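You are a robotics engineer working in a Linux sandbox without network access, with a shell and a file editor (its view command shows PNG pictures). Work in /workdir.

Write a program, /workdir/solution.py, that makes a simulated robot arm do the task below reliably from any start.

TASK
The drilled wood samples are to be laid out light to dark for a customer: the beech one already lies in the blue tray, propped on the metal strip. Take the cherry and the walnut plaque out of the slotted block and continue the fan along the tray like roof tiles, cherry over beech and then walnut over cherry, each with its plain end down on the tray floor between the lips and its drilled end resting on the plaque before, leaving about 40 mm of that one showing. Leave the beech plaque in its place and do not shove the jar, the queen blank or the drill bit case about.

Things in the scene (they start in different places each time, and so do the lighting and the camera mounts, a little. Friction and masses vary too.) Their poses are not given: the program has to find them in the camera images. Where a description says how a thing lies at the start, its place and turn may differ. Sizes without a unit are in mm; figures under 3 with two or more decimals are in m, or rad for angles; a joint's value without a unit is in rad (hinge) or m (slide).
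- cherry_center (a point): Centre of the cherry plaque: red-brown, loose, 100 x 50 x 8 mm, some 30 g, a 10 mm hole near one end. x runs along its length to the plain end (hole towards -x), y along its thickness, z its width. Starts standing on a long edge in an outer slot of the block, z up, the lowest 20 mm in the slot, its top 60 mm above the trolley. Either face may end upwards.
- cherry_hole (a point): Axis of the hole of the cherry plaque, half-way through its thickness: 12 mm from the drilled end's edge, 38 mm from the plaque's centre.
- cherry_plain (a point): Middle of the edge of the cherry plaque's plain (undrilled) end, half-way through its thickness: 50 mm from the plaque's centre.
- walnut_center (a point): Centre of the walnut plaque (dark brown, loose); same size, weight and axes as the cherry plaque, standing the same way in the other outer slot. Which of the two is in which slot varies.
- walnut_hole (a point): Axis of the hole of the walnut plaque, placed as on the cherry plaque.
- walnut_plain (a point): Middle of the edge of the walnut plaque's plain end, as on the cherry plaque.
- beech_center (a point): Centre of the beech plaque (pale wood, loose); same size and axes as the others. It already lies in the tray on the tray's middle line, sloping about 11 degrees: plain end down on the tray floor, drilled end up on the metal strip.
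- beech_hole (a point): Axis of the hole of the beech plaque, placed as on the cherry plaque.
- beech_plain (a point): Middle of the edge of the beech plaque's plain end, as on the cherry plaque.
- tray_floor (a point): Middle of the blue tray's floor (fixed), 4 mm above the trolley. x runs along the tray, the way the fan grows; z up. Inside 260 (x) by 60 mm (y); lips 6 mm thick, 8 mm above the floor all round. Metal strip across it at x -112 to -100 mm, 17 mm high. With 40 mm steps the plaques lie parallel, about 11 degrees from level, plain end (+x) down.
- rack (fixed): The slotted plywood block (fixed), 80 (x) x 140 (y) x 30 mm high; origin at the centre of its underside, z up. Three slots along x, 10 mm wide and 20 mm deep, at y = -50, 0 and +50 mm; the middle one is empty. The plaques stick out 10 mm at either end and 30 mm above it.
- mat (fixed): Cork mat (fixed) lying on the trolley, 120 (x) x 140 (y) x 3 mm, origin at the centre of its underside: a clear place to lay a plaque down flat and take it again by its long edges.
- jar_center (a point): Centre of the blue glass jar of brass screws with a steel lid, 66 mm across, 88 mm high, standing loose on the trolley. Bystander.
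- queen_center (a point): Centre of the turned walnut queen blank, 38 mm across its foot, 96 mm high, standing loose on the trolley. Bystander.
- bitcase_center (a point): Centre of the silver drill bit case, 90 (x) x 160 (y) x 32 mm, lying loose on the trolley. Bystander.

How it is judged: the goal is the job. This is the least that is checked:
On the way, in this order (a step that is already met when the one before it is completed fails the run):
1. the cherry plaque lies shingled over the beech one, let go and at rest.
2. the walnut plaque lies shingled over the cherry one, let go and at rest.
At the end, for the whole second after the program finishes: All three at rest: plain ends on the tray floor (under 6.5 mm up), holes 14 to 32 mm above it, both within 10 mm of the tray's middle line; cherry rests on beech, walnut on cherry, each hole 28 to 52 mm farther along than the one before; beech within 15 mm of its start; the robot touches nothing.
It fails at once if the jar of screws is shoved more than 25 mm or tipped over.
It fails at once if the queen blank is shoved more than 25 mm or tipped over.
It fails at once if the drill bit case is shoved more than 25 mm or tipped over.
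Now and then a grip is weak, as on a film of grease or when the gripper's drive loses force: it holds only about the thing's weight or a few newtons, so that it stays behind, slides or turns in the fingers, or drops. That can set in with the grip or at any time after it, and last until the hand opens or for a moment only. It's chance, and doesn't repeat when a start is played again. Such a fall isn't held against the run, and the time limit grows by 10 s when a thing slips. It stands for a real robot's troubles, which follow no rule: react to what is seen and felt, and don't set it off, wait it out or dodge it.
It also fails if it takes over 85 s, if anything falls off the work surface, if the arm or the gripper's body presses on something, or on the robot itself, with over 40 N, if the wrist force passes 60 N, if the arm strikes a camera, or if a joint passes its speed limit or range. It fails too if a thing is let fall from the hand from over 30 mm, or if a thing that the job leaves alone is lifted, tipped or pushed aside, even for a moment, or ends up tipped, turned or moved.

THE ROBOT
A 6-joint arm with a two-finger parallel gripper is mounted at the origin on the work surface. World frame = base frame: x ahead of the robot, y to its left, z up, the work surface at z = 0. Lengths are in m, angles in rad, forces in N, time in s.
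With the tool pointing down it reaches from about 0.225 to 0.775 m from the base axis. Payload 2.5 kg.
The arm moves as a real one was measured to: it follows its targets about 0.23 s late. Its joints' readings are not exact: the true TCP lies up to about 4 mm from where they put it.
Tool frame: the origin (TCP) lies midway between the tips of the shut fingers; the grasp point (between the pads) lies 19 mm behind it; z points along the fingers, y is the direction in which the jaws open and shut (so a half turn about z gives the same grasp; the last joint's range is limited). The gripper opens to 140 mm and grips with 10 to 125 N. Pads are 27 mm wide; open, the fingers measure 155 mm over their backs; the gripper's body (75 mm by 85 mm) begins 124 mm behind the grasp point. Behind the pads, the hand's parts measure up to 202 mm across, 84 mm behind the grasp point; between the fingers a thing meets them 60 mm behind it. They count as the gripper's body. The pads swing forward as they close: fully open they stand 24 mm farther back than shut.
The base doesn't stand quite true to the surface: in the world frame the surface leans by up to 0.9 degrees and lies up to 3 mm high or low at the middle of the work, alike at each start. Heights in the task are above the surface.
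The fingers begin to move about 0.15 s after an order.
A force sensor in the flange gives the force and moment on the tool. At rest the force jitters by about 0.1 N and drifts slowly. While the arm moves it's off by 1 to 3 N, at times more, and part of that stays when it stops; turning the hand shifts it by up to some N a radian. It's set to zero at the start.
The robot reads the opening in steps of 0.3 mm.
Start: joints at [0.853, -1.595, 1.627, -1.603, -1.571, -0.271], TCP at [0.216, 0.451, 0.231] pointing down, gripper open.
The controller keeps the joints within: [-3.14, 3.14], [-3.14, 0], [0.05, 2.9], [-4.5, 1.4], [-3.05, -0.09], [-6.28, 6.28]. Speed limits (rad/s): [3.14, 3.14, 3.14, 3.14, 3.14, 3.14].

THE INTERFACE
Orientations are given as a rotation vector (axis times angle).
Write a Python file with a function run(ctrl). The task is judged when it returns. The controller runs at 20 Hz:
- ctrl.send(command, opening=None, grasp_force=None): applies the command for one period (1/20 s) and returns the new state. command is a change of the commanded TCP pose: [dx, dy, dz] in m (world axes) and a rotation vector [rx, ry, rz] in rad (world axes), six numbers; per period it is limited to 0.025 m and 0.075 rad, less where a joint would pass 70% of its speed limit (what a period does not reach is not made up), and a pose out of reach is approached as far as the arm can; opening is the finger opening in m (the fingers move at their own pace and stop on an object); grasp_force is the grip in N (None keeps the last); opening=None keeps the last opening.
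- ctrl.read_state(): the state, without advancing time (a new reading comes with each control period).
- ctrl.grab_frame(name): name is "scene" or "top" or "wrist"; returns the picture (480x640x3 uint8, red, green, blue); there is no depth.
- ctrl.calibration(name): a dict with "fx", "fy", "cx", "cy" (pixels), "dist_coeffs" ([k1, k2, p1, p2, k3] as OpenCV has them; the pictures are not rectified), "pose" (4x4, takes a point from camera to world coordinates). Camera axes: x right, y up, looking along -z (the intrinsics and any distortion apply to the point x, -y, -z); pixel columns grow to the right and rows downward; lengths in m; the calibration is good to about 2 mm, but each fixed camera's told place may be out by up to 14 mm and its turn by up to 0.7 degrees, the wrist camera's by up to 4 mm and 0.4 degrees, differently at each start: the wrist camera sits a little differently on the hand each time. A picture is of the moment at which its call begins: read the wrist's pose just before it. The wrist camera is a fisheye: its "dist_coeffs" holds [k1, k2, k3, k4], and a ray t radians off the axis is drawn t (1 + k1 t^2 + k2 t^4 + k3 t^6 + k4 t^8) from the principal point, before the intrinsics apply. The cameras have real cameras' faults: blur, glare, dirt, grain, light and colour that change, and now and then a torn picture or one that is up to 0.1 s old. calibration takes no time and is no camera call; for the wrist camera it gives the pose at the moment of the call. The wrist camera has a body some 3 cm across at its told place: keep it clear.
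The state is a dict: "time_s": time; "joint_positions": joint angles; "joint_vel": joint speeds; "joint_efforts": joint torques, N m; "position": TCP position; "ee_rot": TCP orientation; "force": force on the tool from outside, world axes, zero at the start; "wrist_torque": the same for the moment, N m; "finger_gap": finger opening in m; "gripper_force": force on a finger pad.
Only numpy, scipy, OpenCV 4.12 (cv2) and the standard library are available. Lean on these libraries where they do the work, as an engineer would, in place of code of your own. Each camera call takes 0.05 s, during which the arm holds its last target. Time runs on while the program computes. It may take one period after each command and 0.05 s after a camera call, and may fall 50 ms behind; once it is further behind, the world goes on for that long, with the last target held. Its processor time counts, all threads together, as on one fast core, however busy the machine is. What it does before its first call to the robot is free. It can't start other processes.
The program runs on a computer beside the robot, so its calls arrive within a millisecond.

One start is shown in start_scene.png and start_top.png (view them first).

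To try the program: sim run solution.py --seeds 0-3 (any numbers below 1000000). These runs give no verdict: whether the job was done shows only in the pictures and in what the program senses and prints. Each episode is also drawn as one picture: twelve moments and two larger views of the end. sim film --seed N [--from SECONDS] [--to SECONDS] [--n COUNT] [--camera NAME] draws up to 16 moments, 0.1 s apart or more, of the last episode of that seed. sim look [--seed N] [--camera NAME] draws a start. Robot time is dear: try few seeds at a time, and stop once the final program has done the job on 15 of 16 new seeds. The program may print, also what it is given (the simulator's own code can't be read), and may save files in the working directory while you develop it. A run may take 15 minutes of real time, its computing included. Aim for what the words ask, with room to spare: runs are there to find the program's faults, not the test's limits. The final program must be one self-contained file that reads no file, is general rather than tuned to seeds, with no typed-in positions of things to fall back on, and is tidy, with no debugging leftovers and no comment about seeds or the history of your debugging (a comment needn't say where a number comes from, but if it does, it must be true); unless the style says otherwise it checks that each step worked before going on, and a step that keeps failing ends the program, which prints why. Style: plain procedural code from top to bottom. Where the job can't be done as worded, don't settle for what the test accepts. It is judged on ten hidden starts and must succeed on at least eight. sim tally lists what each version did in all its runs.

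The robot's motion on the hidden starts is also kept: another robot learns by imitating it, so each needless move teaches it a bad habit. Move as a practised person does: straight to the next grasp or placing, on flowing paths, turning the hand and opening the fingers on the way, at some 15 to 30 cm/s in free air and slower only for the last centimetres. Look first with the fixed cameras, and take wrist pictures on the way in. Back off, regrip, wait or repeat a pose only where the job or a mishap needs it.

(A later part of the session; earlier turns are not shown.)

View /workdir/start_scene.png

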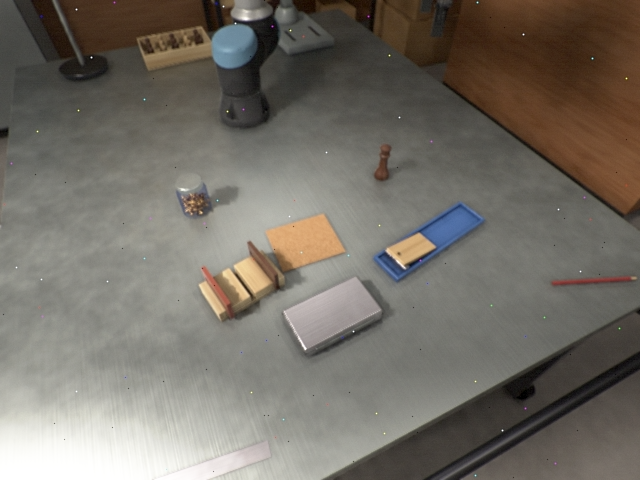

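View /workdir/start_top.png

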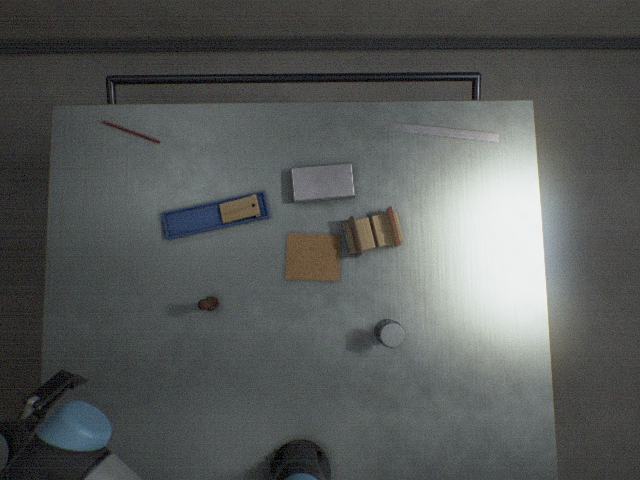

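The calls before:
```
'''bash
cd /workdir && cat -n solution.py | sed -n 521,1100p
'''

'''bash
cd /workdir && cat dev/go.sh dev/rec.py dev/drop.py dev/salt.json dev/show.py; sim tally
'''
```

```text
   521	    mask = cv2.GaussianBlur(mask, (0, 0), 0.7)
   522	    slope = np.dstack([cv2.Sobel(mask, -1, 1, 0), cv2.Sobel(mask, -1, 0, 1)])
   523	    weights = doubled(slope) / np.sum(slope ** 2)
   524	    return {"cos": weights[..., 0], "sin": weights[..., 1]}
   525	
   526	
   527	def pattern(name, yaw):
   528	    """What a thing looks like from above, as the spectra of weights for the layers of table_map."""
   529	    at = pose((MAP_X[0, MAP_X.shape[1] // 2], 0, 0), (0, 0, yaw))
   530	    if name == "tray":
   531	        whole = rectangle(at, 0.136, 0.036)
   532	        layers = {"warm": (2 * rectangle(at @ pose((-0.062, 0, 0)), 0.049, 0.025) - whole) / whole.sum()}
   533	    elif name == "mat":
   534	        patch = against_surround(rectangle(at, 0.06, 0.07))
   535	        layers = {"warm": patch, "busy": -0.7 * patch}
   536	    elif name == "rack":
   537	        blocks = sum(rectangle(at @ pose(centre), *half[:2]) for centre, half in SHAPES["rack"])
   538	        layers = {"warm": against_surround(rectangle(at, 0.04, 0.07)), **outline_of(blocks)}
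   539	    elif name == "case":
   540	        layers = outline_of(rectangle(at, 0.045, 0.08))
   541	    elif name == "queen":
   542	        patch = against_surround(disc(at, 0.017))
   543	        layers = {"warm": patch, "light": -0.5 * patch}
   544	    else:
   545	        layers = outline_of(disc(at, {"jar": 0.0275, "jar foot": 0.033}[name]))
   546	    return {key: fft.rfft2(fft.ifftshift(layer)).conj() for key, layer in layers.items()}
   547	
   548	
   549	# In the order in which they are looked for: the height at which a thing shows best, and its turns.
   550	SURVEY = {"tray": (0.010, np.r_[YAWS, YAWS + np.pi]), "mat": (0.003, YAWS), "rack": (0.032, YAWS),
   551	          "case": (0.032, YAWS), "queen": (0.055, [0.0]), "jar": (0.088, [0.0])}
   552	PATTERNS = {name: [pattern(name, yaw) for yaw in yaws] for name, (_, yaws) in SURVEY.items()}
   553	
   554	
   555	def table_map(shot, height):
   556	    """The picture laid out flat at the given height, as layers measured against the bare trolley."""
   557	    flat = sample(shot["image"], map_pixels(shot, height))
   558	    bare = cv2.medianBlur(np.uint8(cv2.resize(flat, None, fx=0.25, fy=0.25, interpolation=cv2.INTER_AREA)), 25)
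   559	    tint = np.log((flat + 10) / (np.float32(cv2.resize(bare, flat.shape[1::-1])) + 10))
   560	    cos, sin = cv2.split(edge_field(flat, 0.05))
   561	    return {"warm": np.tanh((tint[..., 0] - tint[..., 2]) / 0.4), "light": tint.mean(2),
   562	            "cos": cos, "sin": sin, "busy": np.hypot(cos, sin)}
   563	
   564	
   565	def match(layers, patterns):
   566	    """A map of scores for each of the patterns."""
   567	    spectra = {key: fft.rfft2(layers[key]) for key in patterns[0]}
   568	    return (fft.irfft2(sum(spectra[key] * weights[key] for key in weights)) for weights in patterns)
   569	
   570	
   571	def jar_hint(top, side):
   572	    """Signs of the jar besides its lid: its foot from above, and its jumble of screws from the side."""
   573	    foot, = match(table_map(top, 0.005), [pattern("jar foot", 0.0)])
   574	    layers = table_map(side, 0.02)
   575	    cos, sin, busy = (cv2.GaussianBlur(layers[key], (0, 0), 2.0) for key in ("cos", "sin", "busy"))
   576	    jumble = cv2.GaussianBlur(busy - np.hypot(cos, sin), (0, 0), 4.0)
   577	    return 0.7 * foot + 1.5 * cv2.dilate(jumble, cv2.getStructuringElement(cv2.MORPH_ELLIPSE, (21, 21)))
   578	
   579	
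   580	def survey(top, side):
   581	    """Find everything on the trolley in the fixed cameras' pictures.
   582	
   583	    They see the slotted plaques edge on, so which ends are drilled is left to the wrist camera.
   584	    """
   585	    scene, free = {}, np.zeros(MAP_X.shape, np.float32)
   586	    free[12:-12, 12:-12] = 1
   587	    for name, (height, yaws) in SURVEY.items():
   588	        hint = jar_hint(top, side) if name == "jar" else 0
   589	        peaks = [cv2.minMaxLoc((score + hint) * free) for score in match(table_map(top, height), PATTERNS[name])]
   590	        best = np.argmax([peak[1] for peak in peaks])
   591	        _, score, _, (column, row) = peaks[best]
   592	        if score < 0.15:
   593	            raise RuntimeError(f"the {name} is not to be seen from above")
   594	        scene[name] = pose((MAP_X[row, column], MAP_Y[row, column], 0), (0, 0, yaws[best]))
   595	        half = abs(SHAPES[name]).sum(1).max(0)[:2] if name in SHAPES else [ROUND[name][0]] * 2
   596	        free *= 1 - rectangle(scene[name], half[0] + 0.018, half[1] + 0.018)
   597	    scene["beech"] = scene["tray"] @ shingle(-0.0145, SLOPE)
   598	    scene["cherry"], scene["walnut"] = scene["rack"] @ SLOTS[0], scene["rack"] @ SLOTS[2]
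   599	    for names in (["tray", "beech"], ["rack", "cherry", "walnut"]):
   600	        frame = locate(top, scene, names, FROM_ABOVE, (0.006, 0.006))
   601	        if frame is None:
   602	            raise RuntimeError(f"the {names[0]} and its plaques do not look as they should from above")
   603	        move_things(scene, names, frame)
   604	    if redness(top, scene["cherry"]) < redness(top, scene["walnut"]):
   605	        scene["cherry"], scene["walnut"] = scene["walnut"], scene["cherry"]
   606	    return scene
   607	
   608	
   609	def look_around(arm):
   610	    """Survey the trolley, calibrate the wrist camera and tie the survey to where that sees the tray."""
   611	    scene = survey(look(arm, "top", 3), look(arm, "scene"))
   612	    arm["mount"] = calibrate_mount(look(arm, frames=3))
   613	    tray = locate(look(arm, frames=3), scene, ["tray", "beech"], TRAY_PLAY, (0.034, 0.034))
   614	    if tray is None:
   615	        arm["doubt"] = 0.02
   616	        return scene
   617	    return {name: pose(tray[:3, 3] - scene["tray"][:3, 3]) @ frame for name, frame in scene.items()}
   618	
   619	
   620	# ------------------------------------------------------------------------------------------ a lost plaque
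   621	
   622	def wood_map(shot, scene, name, margin):
   623	    """Per pixel, how much it looks like the named plaque: warm, and redder or darker than the pale woods."""
   624	    log = cv2.log(cv2.GaussianBlur(shot["image"], (0, 0), 1.0) + 10)
   625	    cells = sample(log, map_pixels(shot, 0.0)[::2, ::2]).reshape(-1, 3)
   626	    cast = np.median(cells - cells.mean(1, keepdims=True), 0)
   627	    warmth = (cells - cast) @ (1, 0, -1)
   628	    pale = np.percentile(cells[warmth >= np.percentile(warmth, 96)].mean(1), 65)
   629	    red, green, blue = cv2.split(log - cast)
   630	    darker = pale - (red + green + blue) / 3
   631	    wood = np.clip((red - blue - 0.08) / 0.12, 0, 1)
   632	    wood *= np.clip((red - green - 0.75 * (green - blue) + 0.3 * darker) / 0.2, 0, 1)
   633	    other = other_of(name)
   634	    like_other = (red - green > 0.33) == (other == "cherry")
   635	    wood *= 1 - covered(shot, [transform(scene[other], CORNERS * PLAQUE[0, 1])], margin) * like_other
   636	    for thing, (radius, height) in ROUND.items():
   637	        wood *= 1 - covered(shot, [transform(scene[thing], (CORNERS + UP) * (radius, radius, height / 2))], margin)
   638	    return wood * (1 - hand_mask(shot))
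   639	
   640	
   641	RIM = np.array([pair * (1, 1, 0) for pair in edge_samples(PLAQUE, 0.008)[:, :2] if (pair[:, 2] > 0.0039).all()])
   642	FACE = grid((0.04, 0.016, 0), 0.016)
   643	UNDERSIDE = grid((0.048, 0.023, 0), 0.006) - (0, 0, 0.004)
   644	
   645	
   646	def likeness(shot, edges, wood, centres, turns):
   647	    """How well plaques at the given centres and rotation matrices fit a picture's edges and colours."""
   648	    model = np.concatenate([RIM[:, 0], RIM[:, 1], RIM[:, 0] * (1.16, 1.32, 0), FACE])
   649	    side = np.sign(np.sum(turns[:, :, 2] * (shot["pose"][:3, 3] - centres), 1, keepdims=True))
   650	    pixels = project(shot, (centres + 0.004 * side * turns[:, :, 2])[:, None] + model @ turns.transpose(0, 2, 1))
   651	    rim, ahead, beside, face = np.split(pixels, len(RIM) * np.arange(1, 4), 1)
   652	    return (np.sum(sample(edges, rim) * doubled(unit_normal(ahead - rim)), 2).mean(1)
   653	            + sample(wood, face).mean(1) - 0.5 * sample(wood, beside).mean(1))
   654	
   655	
   656	def come_to_rest(scene, name, frame, eye):
   657	    """Lower a plaque along the line of sight until it lies as low as its supports allow."""
   658	    for _ in range(3):
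   659	        points = transform(frame, grid((0.048, 0.023, 0), 0.002) - (0, 0, 0.004))
   660	        plane = np.c_[points[:, :2] - frame[:2, 3], np.ones(len(points))]
   661	        *slope, height = linprog((0, 0, 1), -plane, -ground_under(scene, name, points), bounds=(-3, 3)).x
   662	        normal = np.r_[np.negative(slope), 1] / np.hypot(norm(slope), 1)
   663	        sight = frame[:3, 3] - eye
   664	        centre = frame[:3, 3] + sight / sight[2] * (height + 0.004 / normal[2] - frame[2, 3])
   665	        frame = pose(centre, Rotation.align_vectors(normal, frame[:3, 2])[0].as_rotvec()) @ pose(turn=turn_of(frame))
   666	    return frame
   667	
   668	
   669	def fit_anyhow(shot, scene, name, spot):
   670	    """Pose of a plaque lying any which way near a spot, and how well it fits the picture.
   671	
   672	    Shadows spoil what one picture tells of height and tilt, so the fit favours lying low on the things known.
   673	    """
   674	    edges, wood = edge_field(shot["image"], 0.06) * (1 - hand_mask(shot))[..., None], wood_map(shot, scene, name, 1)
   675	    ground = np.float32(ground_under(scene, name, spot + grid((0.12, 0.12), 0.002)).reshape(121, 121))
   676	    others = np.array([scene[n][:3, 3] for n in ("beech", other_of(name))])
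   677	
   678	    def misfit(numbers):
   679	        centres, turns = numbers[:3].T, Rotation.from_euler("ZYX", numbers[3:].T).as_matrix()
   680	        under = centres[:, None] + UNDERSIDE @ turns.transpose(0, 2, 1)
   681	        sunk = (sample(ground, (under[..., :2] - spot + 0.12) / 0.002) - under[..., 2]).max(1).clip(0, 0.02)
   682	        taken = (norm(centres[:, None] - others, axis=2) < 0.012).any(1)
   683	        return 15 * centres[:, 2] + 35 * sunk + taken - likeness(shot, edges, wood, centres, turns)
   684	
   685	    def score(frame):
   686	        return likeness(shot, edges, wood, frame[None, :3, 3], frame[None, :3, :3])[0]
   687	
   688	    trials = []
   689	    for start, tilt in enumerate((0.25, 0.25, 0.7, 1.4)):
   690	        bounds = [*np.add.outer(spot, (-0.06, 0.06)), (0.002, 0.055), (-1.8, 1.8), (-tilt, tilt), (-tilt, tilt)]
   691	        trials.append(differential_evolution(misfit, bounds, strategy="randtobest1bin", popsize=20, maxiter=80,
   692	                                             seed=start, polish=False, vectorized=True, updating="deferred"))
   693	    best = min(trials, key=lambda trial: trial.fun).x
   694	    frame = face_up(pose(best[:3], Rotation.from_euler("ZYX", best[3:]).as_rotvec()))
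   695	    measure_neighbours(shot, scene, name, frame)
   696	    rested = come_to_rest(scene, name, frame, shot["pose"][:3, 3])
   697	    if score(rested) > score(frame) - 0.3:
   698	        frame = rested
   699	    refined = locate(shot, {**scene, name: frame}, [name], AT_REST)
   700	    return (frame if refined is None else refined), score(frame)
   701	
   702	
   703	def measure_neighbours(shot, scene, name, frame):
   704	    """Measure anew, in the same picture, the things near a plaque that has the given pose."""
   705	    block = ["rack"] + [other_of(name)] * in_slot(scene, other_of(name))
   706	    for names, play in ((fan(name), TRAY_PLAY), (block, RACK_PLAY), (["mat"], FROM_ABOVE), (["case"], FROM_ABOVE)):
   707	        if norm(scene[names[0]][:3, 3] - frame[:3, 3]) < 0.18:
   708	            seen = locate(shot, {**scene, name: frame}, names, play, (0.008, 0.008))
   709	            if seen is not None:
   710	                update_scene(scene, names, [seen])
   711	
   712	
   713	def fit_in_slots(shot, scene, name):
   714	    """Pose of a plaque that stands in one of the block's slots, or None."""
   715	    wood, trials = wood_map(shot, scene, name, 1), [(0.5, None)]
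   716	    for frame in (scene["rack"] @ slot for slot in SLOTS):
   717	        pairs = visible_edges(shot, {**scene, name: frame}, [name])
   718	        if len(pairs) > 40 and norm(frame[:3, 3] - scene[other_of(name)][:3, 3]) > 0.03:
   719	            frame, _ = search(shot, frame, pairs, grid((0.025, 0.002, 0.002), 0.001))
   720	            frame, agreement = refine([(shot, pairs)], frame, IN_SLOT)
   721	            trials.append((agreement + 0.3 * sample(wood, project(shot, upper_half(frame))).mean() - 0.15, frame))
   722	    return max(trials, key=lambda trial: trial[0])[1]
   723	
   724	
   725	def likely_places(arm, shot, scene, name):
   726	    """Map of where the plaque may be, from all three cameras and from where it was last."""
   727	    sightings = [(shot, 1), (look(arm, "scene"), 6), (look(arm, "top"), 6)]
   728	    wood = sum(sample(wood_map(view, scene, name, margin), map_pixels(view, 0.01)) for view, margin in sightings)
   729	    distance = np.hypot(MAP_X - scene[name][0, 3], MAP_Y - scene[name][1, 3])
   730	    return (cv2.GaussianBlur(wood, (0, 0), 7) + 0.1) / (1 + (distance / 0.25) ** 2)
   731	
   732	
   733	def look_from_above(arm, scene, name, likely):
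   734	    """Look down on the likeliest places in turn. Returns the picture that shows the plaque, and its pose."""
   735	    for _ in range(3):
   736	        spot = np.array([MAP_X.flat[likely.argmax()], MAP_Y.flat[likely.argmax()]])
   737	        likely = likely * (1 - disc(pose((*spot, 0)), 0.07))
   738	        queue(arm, from_numbers([*spot, TRAVEL_HEIGHT, 0, 0, arm["path"][-1][5]]), FREE_SPEED)
   739	        follow(arm, 0.7)
   740	        shot = look(arm, frames=3)
   741	        frame, score = fit_anyhow(shot, scene, name, spot)
   742	        if (score < 1.1 or frame[2, 2] < 0.45) and norm(spot - scene["rack"][:2, 3]) < 0.1:
   743	            slotted = fit_in_slots(shot, scene, name)
   744	            if slotted is not None:
   745	                return shot, slotted
   746	        if score > 0.65:
   747	            return shot, frame
   748	    raise RuntimeError(f"the {name} plaque is nowhere to be seen")
   749	
   750	
   751	def find_again(arm, scene, name):
   752	    """Look for a plaque that has got away, first from where the hand is and then from right above it."""
   753	    queue(arm, lifted(path_end(arm), to_travel(path_end(arm))), 0.18)
   754	    follow(arm, 0.25)
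   755	    follow(arm, 0.4, opening=0.12)
   756	    shot = look(arm)
   757	    over_block = (abs(transform(inv(scene["rack"]), shot["tool"][:3, 3])[:2]) < (0.03, 0.09)).all()
   758	    frame = fit_in_slots(shot, scene, name) if over_block else None
   759	    if frame is None:
   760	        shot, frame = look_from_above(arm, scene, name, likely_places(arm, shot, scene, name))
   761	    as_before = 0.1 * frame[:3, 0] @ scene[name][:3, 0]
< truncated lines 242-303 >
... np.concatenate([transform(tool, HAND[gap]) for gap in gaps])
   824	    low = points[points[:, 2] < 0.075]
   825	    work = [box_distance(low, scene[n], SHAPES[n]) for n in SHAPES if n not in (name, "case")]
   826	    work.append(points[:, 2].min() - scene["mat"][2, 3])
   827	    bystanders = [box_distance(low, scene["case"], SHAPES["case"]) + 0.007]
   828	    for thing, (radius, height) in ROUND.items():
   829	        offset = points - scene[thing][:3, 3]
   830	        gaps_to = np.maximum([norm(offset[:, :2], axis=1) - radius, offset[:, 2] - height], 0)
   831	        bystanders.append(norm(gaps_to, axis=0).min())
   832	    work, bystanders = min(work), min(bystanders)
   833	    if work < -0.001 or bystanders < 0.008:
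   834	        return np.inf
   835	    return 400 * max(0.002 - work, 0) + 50 * max(0.025 - bystanders, 0) + 400 * max(0.015 - bystanders, 0)
   836	
   837	
   838	def placing_cost(scene, name, grip, tool):
   839	    return crowding(scene, name, lifted(tool, 0.004), [grip["width"]]) if within_reach(tool) else np.inf
   840	
   841	
   842	def best_grip(arm, scene, name, grips, targets):
   843	    """The handiest way to take the plaque and lay it at one of the targets: cost, plaque pose and grip."""
   844	    here, options = arm["path"][-1], []
   845	    for grip, plaque in itertools.product(grips, (scene[name], scene[name] @ FLIP)):
   846	        if within_reach(plaque @ grip["tool"]):
   847	            take_at = to_numbers(plaque @ grip["tool"], here[5])
   848	            for target in targets:
   849	                put_at = to_numbers(target @ grip["tool"], take_at[5])
   850	                turning = norm(take_at[3:] - here[3:]) + norm(put_at[3:] - take_at[3:])
   851	                leaning = norm(take_at[3:5]) ** 2 + norm(put_at[3:5]) ** 2
   852	                options.append((grip["cost"] + 0.15 * turning + leaning, plaque, grip, target))
   853	    best, taking = (np.inf, None, None), {}
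   854	    for cost, plaque, grip, target in sorted(options, key=lambda option: option[0]):
   855	        tool, key = plaque @ grip["tool"], (id(plaque), id(grip))
   856	        if cost < best[0] and key not in taking:
   857	            taking[key] = crowding(scene, name, tool, [grip["width"], grip["opening"]])
   858	            if taking[key] < np.inf:
   859	                taking[key] += crowding(scene, name, backed_off(tool, 0.03), [grip["opening"]])
   860	        cost += taking.get(key, 0)
   861	        if cost < best[0]:
   862	            cost += placing_cost(scene, name, grip, target @ grip["tool"])
   863	        if cost < best[0]:
   864	            best = (cost, plaque, grip)
   865	    return best
   866	
   867	
   868	def choose_grip(arm, scene, name):
   869	    """The grip to use, and whether it serves for the tray as well or only gets the plaque to the mat."""
   870	    target = release_pose(scene, name)
   871	    cost, plaque, grip = best_grip(arm, scene, name, USUAL_GRIPS, [target])
   872	    if cost > 3.6 or (cost > 1.2 and not in_slot(scene, name)):
   873	        cost, plaque, grip = best_grip(arm, scene, name, ALL_GRIPS, [target])
   874	    direct = grip is not None
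   875	    if not direct:
   876	        cost, plaque, grip = best_grip(arm, scene, name, ALL_GRIPS, mat_poses(scene))
   877	    if grip is None:
   878	        raise RuntimeError(f"there is no room for the fingers at the {name} plaque")
   879	    scene[name] = plaque
   880	    return grip, direct
   881	
   882	
   883	# ------------------------------------------------------------------------------------------ the steps
   884	# Each step returns None if it worked, and otherwise what went wrong.
   885	
   886	WRONG_SLOT = "it stands in the other slot"
   887	WRONG_END = "its hole is at the other end"
   888	TURNED = "it no longer sits right in the fingers"
   889	DROPPED = "it slipped out of the fingers"
   890	
   891	
   892	def approach(arm, scene, name, grip):
   893	    """Bring the open hand down over the plaque, measuring and checking it on the way."""
   894	    slotted = [n for n in ("cherry", "walnut") if in_slot(scene, n)]
   895	    if name in slotted:
   896	        names, play, speeds = ["rack", *slotted], RACK_PLAY, (0.17, 0.10, 0.07, 0.05)
   897	        reaches = np.array([0.024, 0.016, 0.008, 0.008]) + arm["doubt"] / 2
   898	    else:
   899	        names, play, speeds, reaches = [name], AT_REST, (0.17, 0.08, 0.025, 0.025), [0.004] * 4
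   900	    tool = scene[name] @ grip["tool"]
   901	    queue(arm, backed_off(path_end(arm), to_travel(path_end(arm))), 0.18)
   902	    queue(arm, backed_off(tool, max(to_travel(tool), 0.08)), FREE_SPEED)
   903	    follow(arm, opening=grip["opening"])
   904	    seen, hole = [], 0.0
   905	    for height, speed in zip((0.07, 0.045, 0.028, 0.014), speeds):
   906	        queue(arm, backed_off(scene[name] @ grip["tool"], height), speed)
   907	        if not follow(arm, push=10 if height > 0.04 else 6):
   908	            return "the hand met something on its way down"
   909	        shot = look(arm)
   910	        frame = locate(shot, scene, names, play, [reaches[len(seen)]] * 2)
   911	        if frame is not None:
   912	            seen.append(frame)
   913	            update_scene(scene, names, seen)
   914	            hole += len(seen) / 2 * hole_evidence(shot, scene[name])
   915	    if len(seen) < 2:
   916	        return "the wrist camera does not make it out"
   917	    if len(names) == 3 and redness(shot, scene["cherry"]) < redness(shot, scene["walnut"]):
   918	        scene["cherry"], scene["walnut"] = scene["walnut"], scene["cherry"]
   919	        return WRONG_SLOT
   920	    if hole < -0.4:
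   921	        scene[name] = scene[name] @ END_FOR_END
   922	        return WRONG_END
   923	    frame = locate(shot, scene, [name], IN_SLOT) if name in slotted else None
   924	    if frame is not None:
   925	        scene[name] = scene[name] @ pose(((inv(scene[name]) @ frame)[0, 3], 0, 0))
   926	    return None
   927	
   928	
   929	def take(arm, scene, name, grip):
   930	    """The last centimetre, the grip and the lift. The pads swing forward as they shut: the hand yields."""
   931	    width, slotted = grip["width"], in_slot(scene, name)
   932	    queue(arm, scene[name] @ grip["tool"], 0.035 if slotted else 0.022)
   933	    if not follow(arm, 0.3, opening=width + 0.012 if slotted else None, push=5):
   934	        halt(arm, lifted(path_end(arm), 0.003))
   935	    rest = arm["ctrl"].read_state()["force"][2]
   936	    for opening in [*np.linspace(width + 0.009, width - 0.006, 6), *[width - 0.016] * 3]:
   937	        state = tick(arm, opening)
   938	        if state["force"][2] > rest + 6:
   939	            halt(arm, lifted(tool_pose(state), 0.0005))
   940	    if not width - 0.0045 < state["finger_gap"] < width + 0.004:
   941	        follow(arm, 0.3, opening=grip["opening"])
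   942	        return "the fingers did not close on it"
   943	    queue(arm, lifted(path_end(arm), 0.03), 0.10)
   944	    queue(arm, lifted(path_end(arm), to_travel(path_end(arm))), 0.2)
   945	    return None
   946	
   947	
   948	def carry(arm, scene, name, grip, push=np.inf):
   949	    """Follow the queued path with the plaque in hand."""
   950	    least_gap = grip["width"] - 0.008
   951	    if follow(arm, push=push, least_gap=least_gap):
   952	        return None
   953	    state = arm["ctrl"].read_state()
   954	    scene[name] = tool_pose(state) @ inv(grip["tool"])
   955	    return DROPPED if state["finger_gap"] < least_gap else TURNED
   956	
   957	
   958	def check_hold(shot, scene, name, grip):
   959	    """The plaque's pose in the hand, looked for farther afield in case it has slid or turned, or None."""
   960	    scene[name] = shot["tool"] @ inv(grip["tool"])
   961	    pairs = visible_edges(shot, scene, [name])
   962	    along, about = np.eye(3)[[1, 0] if grip["width"] > 0.075 else [0, 1]]
   963	    _, stayed = search(shot, scene[name], pairs, grid(0.002 * along, 0.001))
   964	    frame, moved = search(shot, scene[name], pairs, grid(0.024 * along, 0.001), grid(0.9 * about, 0.1))
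   965	    if moved > stayed + 0.25:
   966	        scene[name] = frame
   967	    frame = locate(shot, scene, [name], IN_HAND + 0.003 * np.r_[along, 8 * about])
   968	    if frame is None:
   969	        return inv(grip["tool"]) if stayed > 0.35 else None
   970	    return inv(shot["tool"]) @ frame
   971	
   972	
   973	def over_tray(scene, tool, height):
   974	    """A pose above the release pose, moved aside if need be so that the held plaque doesn't hide the fan."""
   975	    across, to_camera = scene["tray"][:3, 1], tool[:3, :3] @ (0.083, -0.019, -0.223)
   976	    view = np.arctan2(to_camera @ across, to_camera[2])
   977	    slant = view - np.copysign(0.42, view) if abs(view) < 0.42 else 0.0
   978	    return pose(height * UP + np.tan(slant) * max(height - 0.018, 0) * across) @ tool
   979	
   980	
   981	def lower_into_tray(arm, scene, name, grip):
   982	    """Carry the plaque over, rolling it flat, and bring it down to just above its place."""
   983	    seen, holds, missed = [], [], 0
   984	    goal = release_pose(scene, name) @ grip["tool"]
   985	    queue(arm, over_tray(scene, goal, to_travel(goal)), FREE_SPEED)
   986	    trouble = carry(arm, scene, name, grip)
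   987	    if trouble:
   988	        return trouble
   989	    for height, speed in ((0.06, 0.17), (0.036, 0.09), (0.018, 0.06), (0.006, 0.04)):
   990	        queue(arm, over_tray(scene, goal, height), speed)
   991	        trouble = carry(arm, scene, name, grip, push=10)
   992	        if trouble:
   993	            return trouble
   994	        shot = look(arm)
   995	        hold = check_hold(shot, scene, name, grip)
   996	        if hold is None:
   997	            missed += 1
   998	        else:
   999	            holds.append(hold)
  1000	        reach = 0.01 if seen else 0.01 + arm["doubt"]
  1001	        frame = locate(shot, scene, fan(name), TRAY_PLAY, (reach, reach)) if height > 0.01 else None
  1002	        if frame is not None:
  1003	            seen.append(frame)
  1004	            update_scene(scene, fan(name), seen)
  1005	        held = median_pose(holds) if holds else inv(grip["tool"])
  1006	        goal, slip = release_pose(scene, name) @ inv(held), grip["tool"] @ held
  1007	        if missed > 1 or (len(holds) > 1 and norm(turn_of(slip)) > 0.15):
  1008	            return TURNED
  1009	        if norm(slip[:3, 3]) > 0.008 and placing_cost(scene, name, grip, goal) == np.inf:
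  1010	            return TURNED
  1011	    arm["goal"] = goal
  1012	    return None
  1013	
  1014	
  1015	def touch_down(arm, goal):
  1016	    """Lower the hand slowly until it feels the support. Returns how far above the goal that was."""
  1017	    queue(arm, lifted(goal, -0.007), 0.013)
  1018	    follow(arm, 0.5, push=3)
  1019	    return path_end(arm)[2, 3] - goal[2, 3]
  1020	
  1021	
  1022	def let_go(arm, grip):
  1023	    """Open the fingers and go back up."""
  1024	    follow(arm, 0.15, opening=grip["width"] + 0.014)
  1025	    queue(arm, backed_off(path_end(arm), 0.015), 0.07)
  1026	    queue(arm, backed_off(path_end(arm), to_travel(path_end(arm))), 0.18)
  1027	    follow(arm)
  1028	
  1029	
  1030	def lies_right(scene, name):
  1031	    """Whether the plaque lies a step along, its plain end down between the lips and its hole on the line."""
  1032	    at, foot = inv(scene["tray"]) @ face_up(scene[name]), foot_of(scene, name)
  1033	    hole = transform(at, np.array([-0.038, 0, 0]))
  1034	    return (0.034 < step_of(scene, name) < 0.049 and foot[2] < FLOOR + 0.004 and abs(foot[1]) < 0.006
  1035	            and abs(hole[1]) < 0.0075 and at[0, 0] > 0 and norm(turn_of(at)[:2] - (0, SLOPE)) < 0.075)
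  1036	
  1037	
  1038	def check_laid(shot, scene, name):
  1039	    """See that the plaque lies right. The hand is moving, so only its place in the fan is taken over."""
  1040	    scene[name] = release_pose(scene, name, steeper=0.0)
  1041	    view = dict(scene)
  1042	    frame = locate(shot, view, fan(name), (0.001, *TRAY_PLAY[1:]), (0, 0.006))
  1043	    if frame is not None:
  1044	        move_things(view, fan(name) + [name], frame)
  1045	    frame = locate(shot, view, [name], AS_LAID, (0.01, 0.01))
  1046	    if frame is None:
  1047	        return "it is not seen where it was laid"
  1048	    scene[name] = scene["tray"] @ inv(view["tray"]) @ frame
  1049	    if hole_evidence(shot, frame) < -0.25 or not lies_right(scene, name):
  1050	        return "it does not seem to lie right"
  1051	    return None
  1052	
  1053	
  1054	def lay_in_tray(arm, scene, name, grip):
  1055	    """Set the plaque down on the one before. A touch that comes too early, as on a lip, gets a second go."""
  1056	    for _ in range(2):
  1057	        trouble = lower_into_tray(arm, scene, name, grip)
  1058	        if trouble:
  1059	            return trouble
  1060	        if touch_down(arm, arm["goal"]) < 0.0055:
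  1061	            break
  1062	    let_go(arm, grip)
  1063	    return check_laid(look(arm), scene, name)
  1064	
  1065	
  1066	def lay_on_mat(arm, scene, name, grip):
  1067	    """Put the plaque down on the mat, to be taken again from there."""
  1068	    queue(arm, lifted(path_end(arm), to_travel(path_end(arm))), 0.18)
  1069	    here, tools = arm["path"][-1], [target @ grip["tool"] for target in mat_poses(scene)]
  1070	    costs = [placing_cost(scene, name, grip, tool) + 0.15 * norm(to_numbers(tool, here[5])[3:] - here[3:])
  1071	             for tool in tools]
  1072	    if min(costs) == np.inf:
  1073	        raise RuntimeError(f"there is no room to put the {name} plaque on the mat")
  1074	    goal = tools[np.argmin(costs)]
  1075	    for height, speed in ((to_travel(goal), FREE_SPEED), (0.06, 0.17), (0.03, 0.06)):
  1076	        queue(arm, lifted(goal, height), speed)
  1077	    if carry(arm, scene, name, grip):
  1078	        return DROPPED
  1079	    touch_down(arm, goal)
  1080	    let_go(arm, grip)
  1081	    scene[name] = goal @ inv(grip["tool"])
  1082	    return "it is on the mat, to be taken again"
  1083	
  1084	
  1085	def shingle_plaque(arm, scene, name):
  1086	    """Get one plaque from wherever it is onto the one before."""
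  1087	    for _ in range(TRIES):
  1088	        grip, direct = choose_grip(arm, scene, name)
  1089	        trouble = approach(arm, scene, name, grip) or take(arm, scene, name, grip)
  1090	        if not trouble and direct:
  1091	            trouble = lay_in_tray(arm, scene, name, grip)
  1092	            if not trouble:
  1093	                return
  1094	        if trouble in (None, TURNED):
  1095	            trouble = lay_on_mat(arm, scene, name, grip)
  1096	        print(f"{name}: {trouble}")
  1097	        if trouble not in (WRONG_SLOT, WRONG_END):
  1098	            find_again(arm, scene, name)
  1099	            if lies_right(scene, name):
  1100	                return
```

```text
#!/bin/bash
# run the recording wrapper and name the recordings by seed
cd /workdir; sim run ${2:-dev/rec.py} --seeds $1 > data/last.txt 2>&1
python3 - <<'P'
import re,os
seed=None
for l in open('/workdir/data/last.txt'):
    m=re.match(r'seed (\d+):',l)
    if m: seed=m[1]
    m=re.search(r'saved (\S+)',l)
    if m: os.replace(m[1],f'/workdir/data/run{seed}.pkl')
    else: print(l.rstrip())
P
import sys,pickle,time,numpy as np,importlib.util,builtins,traceback,copy
np.set_printoptions(precision=1,suppress=True,linewidth=200)
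spec=importlib.util.spec_from_file_location('sol','/workdir/solution.py');S=importlib.util.module_from_spec(spec);spec.loader.exec_module(S)
def crop(im):
    o=np.zeros_like(im);o[120:340,180:470]=im[120:340,180:470];return o
import gzip
class Proxy:
    def __init__(s,c): s.c=c;s.log=[];s.frames=[];s.fits=[];s.calls=[];s.tamper=None
    def read_state(s): return s.c.read_state()
    def calibration(s,n): return s.c.calibration(n)
    def grab_frame(s,n):
        st,cal=s.c.read_state(),s.c.calibration(n);im=s.c.grab_frame(n);s.frames.append((n,st,cal,im if len(s.frames)<8 or n!='wrist' else crop(im)));return im
    def send(s,cmd,opening=None,grasp_force=None):
        if s.tamper: opening,grasp_force=s.tamper(opening,grasp_force)
        st=s.c.send(cmd,opening=opening,grasp_force=grasp_force);s.log.append((np.array(cmd),opening,st));return st
def small(sh): return dict(sh,image=np.uint8(sh['image']))
def P(T): return None if T is None else np.r_[T[:3,3]*1000,np.degrees(S.Rotation.from_matrix(T[:3,:3]).as_euler('xyz'))]
def run(ctrl,hook=None):
    p=Proxy(ctrl);say=lambda *a:builtins.print(f"{ctrl.read_state()['time_s']:5.2f}",*a);S.print=say
    def wrap(n,f):
        o=getattr(S,n)
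        def g(*a,**k): r=o(*a,**k);f(r,*a);return r
        setattr(S,n,g)
    wrap('refine',lambda r,views,frame,*a:p.fits.append((len(p.frames)-1,[({k:v for k,v in sh.items() if k!='image'},pairs) for sh,pairs in views],frame,r)))
    acc=[];holes=[];holds=[]
    wrap('locate',lambda r,shot,scene,names,*a:acc.append('-' if r is None else str(r[:3,3]*1000)) if names[0] in('rack','tray') or shot['gap']>.105 and len(a)>1 else None)
    wrap('hole_evidence',lambda r,*a:holes.append(round(float(r),2)))
    wrap('check_hold',lambda r,shot,scene,name,grip:holds.append('-' if r is None else str(P(grip['tool']@r)[1:4])))
    def flush(tag):
        say(tag,*acc,*(['hole',*holes] if holes else []),*(['hold',*holds] if holds else []));acc.clear();holes.clear();holds.clear()
    wrap('look_around',lambda r,arm:flush(f"survey mount {arm['mount'][:3,3]*1000}"))
    def pl(r,arm,scene,name):
        g=r[0];T=g['tool'];say('plan',name,'direct' if r[1] else 'MAT',round(g['opening']*1000),'lean',round(np.degrees(np.arctan2(-T[1,2],-T[2,2]))),T[:3,0],'cost',round(g['cost'],2),round(S.crowding(scene,name,scene[name]@T,[g['width'],g['opening']]),2),round(S.placing_cost(scene,name,g,S.release_pose(scene,name)@T),2))
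    wrap('choose_grip',pl)
    wrap('approach',lambda r,*a:flush('approach'));wrap('lower_into_tray',lambda r,*a:flush('lower'))
    wrap('touch_down',lambda r,*a:say('touch',round(r*1000,1)))
    wrap('check_laid',lambda r,arm,scene,name,*a:(acc.clear(),flush(f"laid foot {S.foot_of(scene,name)*1000} {P(S.inv(scene['tray'])@scene[name])[3:]}")))
    wrap('fit_anyhow',lambda r,shot,scene,name,spot:(say('anyhow',spot*1000,P(r[0]),round(r[1],2)),p.calls.append(('anyhow',small(shot),dict(scene),name,spot,r))))
    wrap('fit_in_slots',lambda r,shot,scene,name:(say('slots',P(r)),p.calls.append(('slots',small(shot),dict(scene),name,r))))
    if hook: hook(S,p,say)
    try: S.run(p)
    except Exception: builtins.print(traceback.format_exc())
    name=f'/workdir/data/r_{abs(hash(round(float(ctrl.calibration("top")["pose"][0][3]),7)))%1000000}.pkl'
    f=gzip.open(name,'wb',1);pickle.dump((p.log,p.frames,p.fits,p.calls),f);f.close();builtins.print('saved',name)
import sys,json;sys.path.insert(0,'/workdir/dev')
import rec,numpy as np
def hook(S,p,say):
    rng=np.random.default_rng(int(abs(p.calibration('top')['pose'][0][3])*1e7)+json.load(open('/workdir/dev/salt.json'))[0])
    lo,hi,dur,wide=json.load(open('/workdir/dev/salt.json'))[1:]
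    done=set();st={'t':None,'op':.14};take=S.take
    def t2(arm,scene,name,grip):
        r=take(arm,scene,name,grip)
        if name not in done and not r: done.add(name);d=rng.uniform(lo,hi);st['t']=p.read_state()['time_s']+d;st['w']=grip['width'];say('WILL DROP after',round(d,2))
        return r
    S.take=t2
    def tamper(op,f):
        if op is not None: st['op']=op
        t=p.read_state()['time_s']
        if st['t'] and st['t']<=t<st['t']+dur: return st['w']+wide,f
        return st['op'],f
    p.tamper=tamper
def run(ctrl): rec.run(ctrl,hook)
[1,0.6,1.5]
import sys,pickle;sys.path.insert(0,'/workdir')
import numpy as np,cv2,solution as S
np.set_printoptions(precision=4,suppress=True,linewidth=200)
def rd(seed):
    import gzip;f=f'/workdir/data/run{seed}.pkl'
    return pickle.load(gzip.open(f) if open(f,'rb').read(2)==b'\x1f\x8b' else open(f,'rb'))
def show(seed,t0,t1,crop=(215,205,445,325),f=2.75,cols=3,dots=True):
    log,frames,fits=rd(seed)[:3];out=[]
    for i,(n,st,cal,im) in enumerate(frames):
        if n!='wrist' or not t0<=st['time_s']<=t1: continue
        x0,y0,x1,y1=crop;c=im[y0:y1,x0:x1].astype(np.float32);c=np.uint8(np.clip(c*np.clip(120/c.mean(),1,3),0,255))
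        v=cv2.resize(c,None,fx=f,fy=f,interpolation=cv2.INTER_CUBIC);txt=f"{seed} {st['time_s']:.1f}"
        for k,(j,views,f0,(f1,q)) in enumerate([x for x in fits if x[0]==i]):
            sh,pairs=views[-1];txt+=f' {q:.2f}'
            if dots:
              for u in S.project(sh,S.transform(f1,pairs[:,0])): cv2.circle(v,np.int32(((u-[x0,y0]+.5)*f-.5)*16),12,[(0,255,0),(255,255,0),(255,0,255)][k%3],-1,cv2.LINE_AA,4)
        cv2.putText(v,txt,(4,16),0,.55,(255,0,0),2);out.append(v)
    return out
def sheet(out,cols=3,name='/workdir/m.png'):
    while len(out)%cols: out.append(out[0]*0)
    cv2.imwrite(name,np.vstack([np.hstack(out[i:i+cols]) for i in range(0,len(out),cols)])[...,::-1])
if __name__=='__main__':
    a=sys.argv[1:];sheet(sum((show(a[i],float(a[i+1]),float(a[i+2])) for i in range(0,len(a),3)),[]))
version 1, dev/snap.py: 12 runs, on seeds 0-11; peak wrist force 0 N, highest fall 0 mm, largest shift of a thing to be left alone 0 mm
version 2, dev/c1.py: 4 runs, on seeds 0-3; peak wrist force 1 N, highest fall 0 mm, largest shift of a thing to be left alone 0 mm
version 3, dev/rec.py: 10 runs, on seeds 0-7; peak wrist force 24 N, highest fall 2 mm, largest shift of a thing to be left alone 0 mm
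version 4, dev/rec.py: 4 runs, on seeds 7-10; peak wrist force 15 N, highest fall 0 mm, largest shift of a thing to be left alone 0 mm
version 5, dev/drop.py: 7 runs, on seeds 11-15; peak wrist force 63 N, highest fall 59 mm, largest shift of a thing to be left alone 7 mm
The program as it stands hasn't run.
```

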